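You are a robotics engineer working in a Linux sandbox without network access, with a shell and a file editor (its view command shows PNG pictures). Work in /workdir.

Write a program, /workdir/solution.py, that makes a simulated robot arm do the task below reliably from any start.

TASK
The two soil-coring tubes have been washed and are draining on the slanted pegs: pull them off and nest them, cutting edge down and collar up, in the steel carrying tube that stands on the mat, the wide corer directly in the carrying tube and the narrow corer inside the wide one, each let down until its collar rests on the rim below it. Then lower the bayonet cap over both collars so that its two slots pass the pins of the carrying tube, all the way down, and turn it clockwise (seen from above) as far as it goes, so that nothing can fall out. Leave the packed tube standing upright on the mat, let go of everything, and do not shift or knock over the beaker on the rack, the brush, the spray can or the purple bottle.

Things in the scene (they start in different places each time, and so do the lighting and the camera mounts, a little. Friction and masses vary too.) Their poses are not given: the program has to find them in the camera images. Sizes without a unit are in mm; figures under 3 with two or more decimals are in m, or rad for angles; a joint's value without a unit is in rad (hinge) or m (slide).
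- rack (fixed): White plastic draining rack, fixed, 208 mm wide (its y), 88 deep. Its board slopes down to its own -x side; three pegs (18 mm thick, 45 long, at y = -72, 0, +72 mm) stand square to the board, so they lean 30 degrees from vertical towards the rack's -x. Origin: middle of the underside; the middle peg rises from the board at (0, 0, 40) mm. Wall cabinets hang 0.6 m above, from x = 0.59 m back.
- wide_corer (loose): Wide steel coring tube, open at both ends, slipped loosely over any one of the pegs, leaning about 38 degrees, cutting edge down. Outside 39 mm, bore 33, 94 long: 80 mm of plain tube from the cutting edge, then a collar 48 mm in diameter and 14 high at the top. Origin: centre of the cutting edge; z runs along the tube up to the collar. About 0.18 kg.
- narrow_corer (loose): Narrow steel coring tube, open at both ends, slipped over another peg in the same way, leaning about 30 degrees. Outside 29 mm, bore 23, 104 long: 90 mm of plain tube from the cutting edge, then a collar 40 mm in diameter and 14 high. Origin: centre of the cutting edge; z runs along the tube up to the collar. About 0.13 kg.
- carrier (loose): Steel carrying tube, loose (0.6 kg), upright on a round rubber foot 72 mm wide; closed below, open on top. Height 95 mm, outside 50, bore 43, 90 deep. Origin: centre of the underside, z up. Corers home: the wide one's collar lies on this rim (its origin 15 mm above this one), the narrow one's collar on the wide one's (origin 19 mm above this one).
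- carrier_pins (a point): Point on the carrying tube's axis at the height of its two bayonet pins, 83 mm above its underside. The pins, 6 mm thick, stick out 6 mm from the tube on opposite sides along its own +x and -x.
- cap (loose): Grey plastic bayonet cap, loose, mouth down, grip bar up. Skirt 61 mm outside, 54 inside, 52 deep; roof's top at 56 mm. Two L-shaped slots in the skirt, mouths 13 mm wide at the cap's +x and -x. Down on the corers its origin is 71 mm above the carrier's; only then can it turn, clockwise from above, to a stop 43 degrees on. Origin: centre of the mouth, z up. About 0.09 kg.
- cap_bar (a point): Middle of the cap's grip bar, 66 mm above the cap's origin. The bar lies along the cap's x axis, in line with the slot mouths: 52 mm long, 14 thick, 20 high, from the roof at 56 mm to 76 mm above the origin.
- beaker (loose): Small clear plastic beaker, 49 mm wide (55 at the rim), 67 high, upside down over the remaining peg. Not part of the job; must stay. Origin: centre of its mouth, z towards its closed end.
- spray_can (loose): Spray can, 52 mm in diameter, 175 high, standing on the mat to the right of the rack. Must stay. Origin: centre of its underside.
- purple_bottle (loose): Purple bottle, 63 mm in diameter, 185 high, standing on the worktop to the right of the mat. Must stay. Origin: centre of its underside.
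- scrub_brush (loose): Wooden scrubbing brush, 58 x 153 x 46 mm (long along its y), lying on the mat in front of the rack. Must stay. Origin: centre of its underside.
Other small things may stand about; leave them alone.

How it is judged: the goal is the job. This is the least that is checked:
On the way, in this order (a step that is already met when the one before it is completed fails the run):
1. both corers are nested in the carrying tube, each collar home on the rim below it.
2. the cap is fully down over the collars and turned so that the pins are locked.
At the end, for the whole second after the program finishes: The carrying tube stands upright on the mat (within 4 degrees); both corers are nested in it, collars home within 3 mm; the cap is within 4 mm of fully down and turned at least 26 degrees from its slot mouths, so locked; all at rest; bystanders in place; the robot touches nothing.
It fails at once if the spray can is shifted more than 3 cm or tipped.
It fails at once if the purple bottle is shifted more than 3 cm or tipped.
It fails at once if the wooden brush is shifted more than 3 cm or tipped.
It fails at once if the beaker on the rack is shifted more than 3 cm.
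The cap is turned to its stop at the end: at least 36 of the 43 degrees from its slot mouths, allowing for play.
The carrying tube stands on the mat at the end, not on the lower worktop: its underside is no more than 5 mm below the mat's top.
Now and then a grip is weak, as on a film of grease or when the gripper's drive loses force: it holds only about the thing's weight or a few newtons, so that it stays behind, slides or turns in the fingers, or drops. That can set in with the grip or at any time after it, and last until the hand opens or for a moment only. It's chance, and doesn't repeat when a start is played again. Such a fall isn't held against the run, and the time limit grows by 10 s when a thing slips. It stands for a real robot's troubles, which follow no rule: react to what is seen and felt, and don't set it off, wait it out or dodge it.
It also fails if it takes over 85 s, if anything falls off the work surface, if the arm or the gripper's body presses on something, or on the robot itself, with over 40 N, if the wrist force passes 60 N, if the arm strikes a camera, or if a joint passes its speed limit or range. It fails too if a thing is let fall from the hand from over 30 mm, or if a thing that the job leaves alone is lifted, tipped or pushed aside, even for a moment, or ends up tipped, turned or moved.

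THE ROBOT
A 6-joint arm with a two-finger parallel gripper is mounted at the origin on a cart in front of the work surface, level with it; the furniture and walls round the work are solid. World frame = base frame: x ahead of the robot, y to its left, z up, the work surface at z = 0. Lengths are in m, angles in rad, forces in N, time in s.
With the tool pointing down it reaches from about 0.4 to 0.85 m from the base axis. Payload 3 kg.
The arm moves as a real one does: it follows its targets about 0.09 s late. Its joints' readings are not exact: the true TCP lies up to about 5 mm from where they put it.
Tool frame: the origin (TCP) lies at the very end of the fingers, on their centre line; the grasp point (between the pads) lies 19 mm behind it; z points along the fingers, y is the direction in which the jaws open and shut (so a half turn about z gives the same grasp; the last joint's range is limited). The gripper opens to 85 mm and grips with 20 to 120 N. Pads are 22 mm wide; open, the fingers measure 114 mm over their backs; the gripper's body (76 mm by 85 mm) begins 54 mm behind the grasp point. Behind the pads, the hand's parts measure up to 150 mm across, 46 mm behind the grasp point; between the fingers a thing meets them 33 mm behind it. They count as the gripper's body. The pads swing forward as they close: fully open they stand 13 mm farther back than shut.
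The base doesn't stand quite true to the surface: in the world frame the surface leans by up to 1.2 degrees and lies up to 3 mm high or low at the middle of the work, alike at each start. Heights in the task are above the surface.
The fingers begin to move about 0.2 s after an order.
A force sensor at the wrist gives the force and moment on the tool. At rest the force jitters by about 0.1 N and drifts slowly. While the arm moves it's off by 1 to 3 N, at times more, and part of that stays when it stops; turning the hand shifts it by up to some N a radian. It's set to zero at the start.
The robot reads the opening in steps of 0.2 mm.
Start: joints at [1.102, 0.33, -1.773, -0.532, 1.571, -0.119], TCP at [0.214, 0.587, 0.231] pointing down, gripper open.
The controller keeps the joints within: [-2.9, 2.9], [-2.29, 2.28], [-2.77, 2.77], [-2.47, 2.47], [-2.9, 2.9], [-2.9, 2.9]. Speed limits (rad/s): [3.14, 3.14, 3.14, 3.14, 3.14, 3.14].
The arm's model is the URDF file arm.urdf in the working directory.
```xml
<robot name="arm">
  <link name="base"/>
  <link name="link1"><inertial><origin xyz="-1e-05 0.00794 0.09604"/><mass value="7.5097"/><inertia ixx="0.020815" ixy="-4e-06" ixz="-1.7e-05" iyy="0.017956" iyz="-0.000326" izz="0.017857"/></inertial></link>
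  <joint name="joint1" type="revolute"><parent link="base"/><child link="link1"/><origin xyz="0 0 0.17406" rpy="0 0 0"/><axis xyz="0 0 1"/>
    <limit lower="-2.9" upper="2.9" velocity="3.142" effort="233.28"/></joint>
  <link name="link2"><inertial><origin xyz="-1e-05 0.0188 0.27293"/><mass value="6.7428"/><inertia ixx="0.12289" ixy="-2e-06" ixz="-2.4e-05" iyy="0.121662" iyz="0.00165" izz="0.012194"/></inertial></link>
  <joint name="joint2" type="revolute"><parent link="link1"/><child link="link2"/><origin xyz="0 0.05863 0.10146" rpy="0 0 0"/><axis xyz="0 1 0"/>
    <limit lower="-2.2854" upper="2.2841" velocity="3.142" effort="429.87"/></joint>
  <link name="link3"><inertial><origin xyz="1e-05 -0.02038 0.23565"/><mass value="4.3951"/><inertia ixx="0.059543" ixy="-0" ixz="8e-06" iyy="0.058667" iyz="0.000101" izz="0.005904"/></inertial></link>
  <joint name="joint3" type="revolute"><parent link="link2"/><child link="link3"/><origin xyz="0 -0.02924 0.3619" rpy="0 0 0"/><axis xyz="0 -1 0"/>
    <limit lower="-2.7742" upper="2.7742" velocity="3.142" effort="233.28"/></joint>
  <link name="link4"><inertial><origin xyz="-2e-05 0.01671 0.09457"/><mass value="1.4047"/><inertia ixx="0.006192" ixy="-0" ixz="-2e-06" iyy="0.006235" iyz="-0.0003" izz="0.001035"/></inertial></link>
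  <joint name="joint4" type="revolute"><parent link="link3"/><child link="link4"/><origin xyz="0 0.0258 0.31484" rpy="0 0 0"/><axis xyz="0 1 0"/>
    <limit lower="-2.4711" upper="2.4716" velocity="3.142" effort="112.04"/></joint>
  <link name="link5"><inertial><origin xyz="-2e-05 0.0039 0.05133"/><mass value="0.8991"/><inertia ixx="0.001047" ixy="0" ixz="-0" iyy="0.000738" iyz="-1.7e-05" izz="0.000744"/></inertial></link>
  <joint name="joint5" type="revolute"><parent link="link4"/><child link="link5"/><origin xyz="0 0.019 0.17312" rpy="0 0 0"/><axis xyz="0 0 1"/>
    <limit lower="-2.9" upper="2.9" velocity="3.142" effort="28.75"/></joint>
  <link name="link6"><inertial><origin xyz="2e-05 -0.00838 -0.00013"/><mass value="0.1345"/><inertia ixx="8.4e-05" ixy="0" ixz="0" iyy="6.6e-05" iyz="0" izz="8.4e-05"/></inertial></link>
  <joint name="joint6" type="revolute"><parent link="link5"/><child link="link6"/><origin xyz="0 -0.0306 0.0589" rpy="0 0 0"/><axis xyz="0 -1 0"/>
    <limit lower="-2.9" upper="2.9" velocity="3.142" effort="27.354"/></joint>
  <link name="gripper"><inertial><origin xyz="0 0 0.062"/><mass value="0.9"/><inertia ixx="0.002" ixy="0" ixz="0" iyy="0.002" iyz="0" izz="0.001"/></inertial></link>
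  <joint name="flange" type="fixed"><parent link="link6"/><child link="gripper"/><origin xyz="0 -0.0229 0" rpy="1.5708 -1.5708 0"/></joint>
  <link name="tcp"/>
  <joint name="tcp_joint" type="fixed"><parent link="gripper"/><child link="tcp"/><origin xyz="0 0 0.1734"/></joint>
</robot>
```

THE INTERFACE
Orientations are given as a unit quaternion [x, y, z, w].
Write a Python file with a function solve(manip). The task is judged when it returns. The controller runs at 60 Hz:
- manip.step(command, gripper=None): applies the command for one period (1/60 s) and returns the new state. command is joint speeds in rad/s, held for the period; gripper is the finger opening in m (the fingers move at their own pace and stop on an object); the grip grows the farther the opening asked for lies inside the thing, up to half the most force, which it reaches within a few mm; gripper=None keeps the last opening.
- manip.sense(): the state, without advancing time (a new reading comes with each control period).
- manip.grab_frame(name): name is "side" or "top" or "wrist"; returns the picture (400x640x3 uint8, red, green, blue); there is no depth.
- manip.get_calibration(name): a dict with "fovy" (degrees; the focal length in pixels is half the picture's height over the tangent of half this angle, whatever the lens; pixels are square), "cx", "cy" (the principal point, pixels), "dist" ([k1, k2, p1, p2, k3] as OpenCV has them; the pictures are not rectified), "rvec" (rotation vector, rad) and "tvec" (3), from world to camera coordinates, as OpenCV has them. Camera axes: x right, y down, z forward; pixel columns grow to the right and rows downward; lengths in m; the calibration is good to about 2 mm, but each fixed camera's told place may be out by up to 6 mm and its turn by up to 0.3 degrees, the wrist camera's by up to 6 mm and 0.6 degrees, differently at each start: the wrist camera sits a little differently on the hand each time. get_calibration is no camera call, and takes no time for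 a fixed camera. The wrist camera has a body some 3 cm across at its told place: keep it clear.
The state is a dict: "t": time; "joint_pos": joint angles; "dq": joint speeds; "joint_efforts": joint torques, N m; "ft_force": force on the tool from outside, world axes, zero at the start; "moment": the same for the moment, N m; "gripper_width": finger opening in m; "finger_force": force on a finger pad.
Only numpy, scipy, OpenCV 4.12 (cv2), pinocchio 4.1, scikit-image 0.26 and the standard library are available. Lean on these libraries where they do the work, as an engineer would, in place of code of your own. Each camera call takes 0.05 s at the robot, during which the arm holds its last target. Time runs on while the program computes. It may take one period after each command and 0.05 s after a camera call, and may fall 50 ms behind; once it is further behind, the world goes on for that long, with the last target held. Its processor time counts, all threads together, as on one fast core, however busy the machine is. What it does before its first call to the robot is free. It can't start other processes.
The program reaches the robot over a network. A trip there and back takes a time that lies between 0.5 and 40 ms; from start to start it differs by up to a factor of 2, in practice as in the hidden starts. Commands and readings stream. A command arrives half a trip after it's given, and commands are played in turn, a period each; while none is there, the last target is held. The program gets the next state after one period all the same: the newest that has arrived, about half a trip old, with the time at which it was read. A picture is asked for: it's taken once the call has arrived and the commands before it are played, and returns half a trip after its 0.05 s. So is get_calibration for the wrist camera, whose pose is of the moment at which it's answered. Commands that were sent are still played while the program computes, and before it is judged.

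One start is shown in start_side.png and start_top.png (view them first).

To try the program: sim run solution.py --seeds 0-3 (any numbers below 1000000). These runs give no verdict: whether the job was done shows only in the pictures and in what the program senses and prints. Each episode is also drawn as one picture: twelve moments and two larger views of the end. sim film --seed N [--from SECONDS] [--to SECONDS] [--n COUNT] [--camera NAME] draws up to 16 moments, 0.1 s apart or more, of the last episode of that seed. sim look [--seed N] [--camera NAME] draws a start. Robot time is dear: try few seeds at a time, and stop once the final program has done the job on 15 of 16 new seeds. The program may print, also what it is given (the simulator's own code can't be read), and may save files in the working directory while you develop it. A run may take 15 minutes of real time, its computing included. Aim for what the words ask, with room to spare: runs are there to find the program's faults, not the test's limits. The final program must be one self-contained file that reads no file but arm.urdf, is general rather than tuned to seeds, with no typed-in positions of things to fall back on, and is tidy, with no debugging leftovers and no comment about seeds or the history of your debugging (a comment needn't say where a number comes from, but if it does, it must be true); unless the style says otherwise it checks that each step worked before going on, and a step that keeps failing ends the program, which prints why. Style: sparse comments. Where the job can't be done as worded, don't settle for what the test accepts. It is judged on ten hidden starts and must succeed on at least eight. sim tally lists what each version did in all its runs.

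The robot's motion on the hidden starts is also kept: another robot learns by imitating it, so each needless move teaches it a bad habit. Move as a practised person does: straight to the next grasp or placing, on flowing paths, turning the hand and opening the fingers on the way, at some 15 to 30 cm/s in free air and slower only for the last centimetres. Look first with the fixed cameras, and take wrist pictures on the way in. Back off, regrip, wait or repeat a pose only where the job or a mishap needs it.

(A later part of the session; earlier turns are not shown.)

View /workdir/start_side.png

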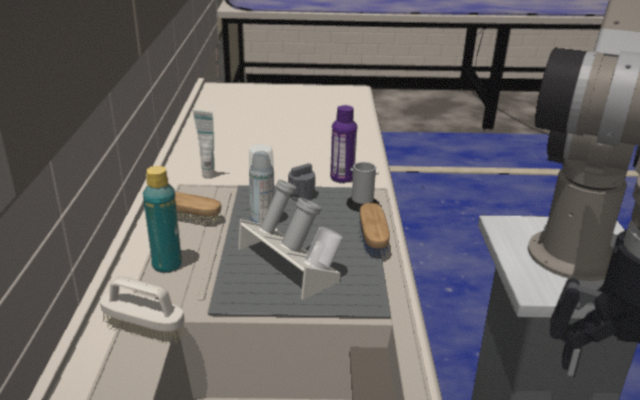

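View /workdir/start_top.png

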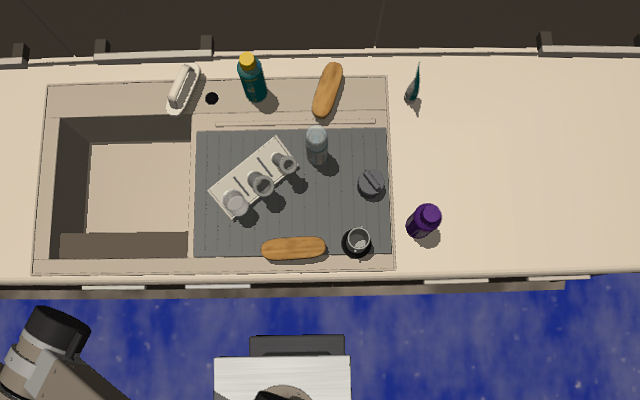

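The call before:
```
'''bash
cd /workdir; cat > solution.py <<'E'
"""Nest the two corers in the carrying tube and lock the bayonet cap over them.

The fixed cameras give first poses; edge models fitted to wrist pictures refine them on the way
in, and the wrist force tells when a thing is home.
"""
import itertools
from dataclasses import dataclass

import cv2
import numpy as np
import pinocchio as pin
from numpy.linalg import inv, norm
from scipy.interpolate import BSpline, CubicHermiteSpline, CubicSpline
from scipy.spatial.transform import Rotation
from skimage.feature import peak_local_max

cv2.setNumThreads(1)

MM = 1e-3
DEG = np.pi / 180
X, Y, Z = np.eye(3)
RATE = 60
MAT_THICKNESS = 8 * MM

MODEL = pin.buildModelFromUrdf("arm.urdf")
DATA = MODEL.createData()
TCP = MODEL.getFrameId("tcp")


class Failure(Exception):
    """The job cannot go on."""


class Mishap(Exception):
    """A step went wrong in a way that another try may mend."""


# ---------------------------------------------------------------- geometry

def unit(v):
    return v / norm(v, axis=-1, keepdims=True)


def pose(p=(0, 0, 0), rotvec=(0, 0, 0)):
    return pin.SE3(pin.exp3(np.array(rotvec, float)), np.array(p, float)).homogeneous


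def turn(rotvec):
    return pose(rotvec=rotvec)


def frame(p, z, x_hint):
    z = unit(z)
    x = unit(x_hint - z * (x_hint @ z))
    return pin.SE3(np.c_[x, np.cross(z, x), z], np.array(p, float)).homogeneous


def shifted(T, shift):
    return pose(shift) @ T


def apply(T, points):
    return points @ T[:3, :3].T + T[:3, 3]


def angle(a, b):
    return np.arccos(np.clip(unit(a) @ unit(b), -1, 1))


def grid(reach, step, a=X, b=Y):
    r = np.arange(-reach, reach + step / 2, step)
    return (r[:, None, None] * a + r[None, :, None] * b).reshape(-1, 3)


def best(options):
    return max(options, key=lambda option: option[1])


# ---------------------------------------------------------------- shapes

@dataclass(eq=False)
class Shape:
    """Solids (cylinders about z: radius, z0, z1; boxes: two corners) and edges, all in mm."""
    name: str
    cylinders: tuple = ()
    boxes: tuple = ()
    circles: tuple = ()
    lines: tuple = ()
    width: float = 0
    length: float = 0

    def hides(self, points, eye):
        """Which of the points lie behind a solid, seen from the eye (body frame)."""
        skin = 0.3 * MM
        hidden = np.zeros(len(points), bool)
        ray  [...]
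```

View /workdir/pics/t.png

```text
0 time 0.29 [0.5453 0.1113] [1, -1, 0] [ 0.525 -0.209] [ 0.4085 -0.1925] [ 0.4747 -0.3257] [0.7872 0.0649]
1 time 0.27 [0.5598 0.0684] [-1, 0, 1] [ 0.41   -0.1725] [ 0.54  -0.234] [ 0.522  -0.3269] [ 0.6396 -0.0994]
2 time 0.28 [0.5424 0.072 ] [1, 0, -1] [ 0.418 -0.188] [ 0.5395 -0.221 ] [ 0.5252 -0.3337] [ 0.6464 -0.0986]
3 time 0.27 [0.528  0.0614] [0, -1, 1] [ 0.5325 -0.2405] [ 0.428  -0.2185] [ 0.5306 -0.3402] [ 0.6276 -0.0965]
4 time 0.27 [0.5624 0.0957] [0, 1, -1] [ 0.42   -0.2065] [ 0.5235 -0.1935] [ 0.5378 -0.3245] [ 0.6176 -0.0944]
5 time 0.27 [0.5643 0.0813] [-1, 1, 0] [ 0.5325 -0.1825] [ 0.404 -0.167] [ 0.5407 -0.3288] [ 0.6144 -0.0963]
6 time 0.27 [0.5508 0.0702] [0, 1, -1] [ 0.4225 -0.1815] [ 0.55  -0.204] [ 0.5396 -0.3349] [ 0.6315 -0.0936]
7 time 0.27 [0.5561 0.1032] [-1, 1, 0] [ 0.4175 -0.194 ] [ 0.545  -0.1625] [ 0.545  -0.3262] [ 0.6168 -0.1042]
8 time 0.27 [0.5749 0.0703] [0, 1, -1] [ 0.539 -0.18 ] [ 0.4315 -0.176 ] [ 0.5127 -0.322 ] [ 0.6388 -0.0906]
9 time 0.28 [0.5399 0.1045] [-1, 0, 1] [ 0.539 -0.19 ] [ 0.4245 -0.206 ] [ 0.4911 -0.3298] [ 0.6261 -0.1078]
10 time 0.28 [0.5712 0.0664] [1, 0, -1] [ 0.4235 -0.223 ] [ 0.546 -0.218] [ 0.5103 -0.3271] [ 0.6458 -0.0954]
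11 time 0.28 [0.5222 0.0803] [1, 0, -1] [ 0.5395 -0.22  ] [ 0.412  -0.2015] [ 0.5301 -0.3345] [ 0.6209 -0.0955]
12 time 0.27 [0.5367 0.1084] [-1, 1, 0] [ 0.4125 -0.199 ] [ 0.531  -0.2215] [ 0.5379 -0.3266] [ 0.6417 -0.0994]
13 time 0.27 [0.5716 0.1022] [-1, 0, 1] [ 0.5415 -0.215 ] [ 0.4175 -0.1915] [ 0.5134 -0.3225] [ 0.6353 -0.0928]
14 time 0.27 [0.5567 0.1015] [-1, 0, 1] [ 0.536 -0.165] [ 0.4055 -0.173 ] [ 0.5089 -0.3287] [ 0.6441 -0.0894]
15 time 0.27 [0.5216 0.0822] [-1, 1, 0] [ 0.546 -0.166] [ 0.4085 -0.171 ] [ 0.4707 -0.3276] [ 0.6353 -0.0894]
16 time 0.27 [0.5461 0.0851] [-1, 0, 1] [ 0.536 -0.205] [ 0.403 -0.18 ] [ 0.4747 -0.3323] [ 0.6271 -0.0951]
17 time 0.28 [0.5522 0.0708] [1, -1, 0] [ 0.534 -0.171] [ 0.4175 -0.1915] [ 0.5224 -0.325 ] [ 0.6262 -0.0993]
18 time 0.28 [0.5203 0.0944] [0, 1, -1] [ 0.53   -0.1765] [ 0.4215 -0.17  ] [ 0.5328 -0.3328] [ 0.6287 -0.1072]
19 time 0.28 [0.5684 0.0932] [-1, 1, 0] [ 0.4225 -0.214 ] [ 0.5375 -0.2015] [ 0.4973 -0.3284] [ 0.6312 -0.0923]
20 time 0.28 [0.54   0.0793] [1, -1, 0] [ 0.5375 -0.226 ] [ 0.4045 -0.2295] [ 0.5461 -0.3313] [0.7933 0.0591]
21 time 0.28 [0.5645 0.1097] [-1, 0, 1] [ 0.54  -0.225] [ 0.4265 -0.2015] [ 0.479  -0.3122] [ 0.6328 -0.0954]
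22 time 0.28 [0.5326 0.0952] [-1, 0, 1] [ 0.5265 -0.2075] [ 0.411  -0.1845] [ 0.4594 -0.3228] [ 0.6312 -0.0834]
23 time 0.27 [0.5357 0.0722] [0, 1, -1] [ 0.5315 -0.234 ] [ 0.4035 -0.184 ] [ 0.4779 -0.3293] [ 0.6177 -0.1015]
24 time 0.28 [0.5341 0.0833] [1, 0, -1] [ 0.5225 -0.18  ] [ 0.4125 -0.225 ] [ 0.4536 -0.3199] [ 0.6236 -0.0949]
25 time 0.28 [0.5603 0.0644] [1, 0, -1] [ 0.4165 -0.229 ] [ 0.52   -0.2215] [ 0.4671 -0.3271] [ 0.6145 -0.1404]
26 time 0.28 [0.561  0.0684] [1, 0, -1] [ 0.4135 -0.2115] [ 0.5495 -0.205 ] [ 0.5439 -0.3227] [ 0.6332 -0.0956]
27 time 0.29 [0.5487 0.072 ] [-1, 1, 0] [ 0.531  -0.2185] [ 0.424  -0.1685] [ 0.4914 -0.3316] [ 0.6234 -0.1072]
28 time 0.28 [0.5438 0.0973] [-1, 1, 0] [ 0.425  -0.2265] [ 0.543  -0.1805] [ 0.5075 -0.3209] [ 0.6168 -0.0852]
29 time 0.28 [0.5276 0.0723] [-1, 1, 0] [ 0.526  -0.1835] [ 0.403 -0.221] [ 0.4905 -0.3366] [ 0.623  -0.0994]
30 time 0.28 [0.526  0.0519] [1, -1, 0] [ 0.4125 -0.1955] [ 0.531 -0.209] [ 0.4535 -0.332 ] [ 0.6252 -0.0975]
31 time 0.28 [0.5416 0.0616] [1, 0, -1] [ 0.4075 -0.1815] [ 0.5335 -0.175 ] [ 0.5028 -0.3269] [ 0.6302 -0.0962]
32 time 0.29 [0.563  0.0792] [1, -1, 0] [ 0.411  -0.1915] [ 0.547  -0.2055] [ 0.5363 -0.3256] [0.7892 0.0641]
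33 time 0.29 [0.5496 0.0805] [1, -1, 0] [ 0.546  -0.2275] [ 0.4115 -0.201 ] [ 0.5052 -0.3346] [ 0.6316 -0.0946]
34 time 0.28 [0.5638 0.0915] [0, -1, 1] [ 0.424 -0.219] [ 0.533 -0.209] [ 0.4576 -0.3227] [0.7975 0.0603]
35 time 0.28 [0.5762 0.0588] [1, 0, -1] [ 0.42   -0.2255] [ 0.5335 -0.1775] [ 0.4721 -0.3246] [ 0.6393 -0.0928]
36 time 0.28 [0.5424 0.0688] [1, -1, 0] [ 0.4025 -0.2115] [ 0.5275 -0.171 ] [ 0.4678 -0.3232] [ 0.6379 -0.0872]
37 time 0.27 [0.5605 0.0848] [-1, 1, 0] [ 0.412  -0.2135] [ 0.542  -0.1875] [ 0.4753 -0.3298] [ 0.6397 -0.0938]
38 time 0.27 [0.5464 0.1111] [-1, 1, 0] [ 0.544  -0.1625] [ 0.424  -0.1865] [ 0.5506 -0.3232] [ 0.6326 -0.084 ]
39 time 0.28 [0.5288 0.0723] [1, -1, 0] [ 0.4135 -0.195 ] [ 0.541  -0.2275] [ 0.5366 -0.3336] [ 0.6396 -0.1027]
```

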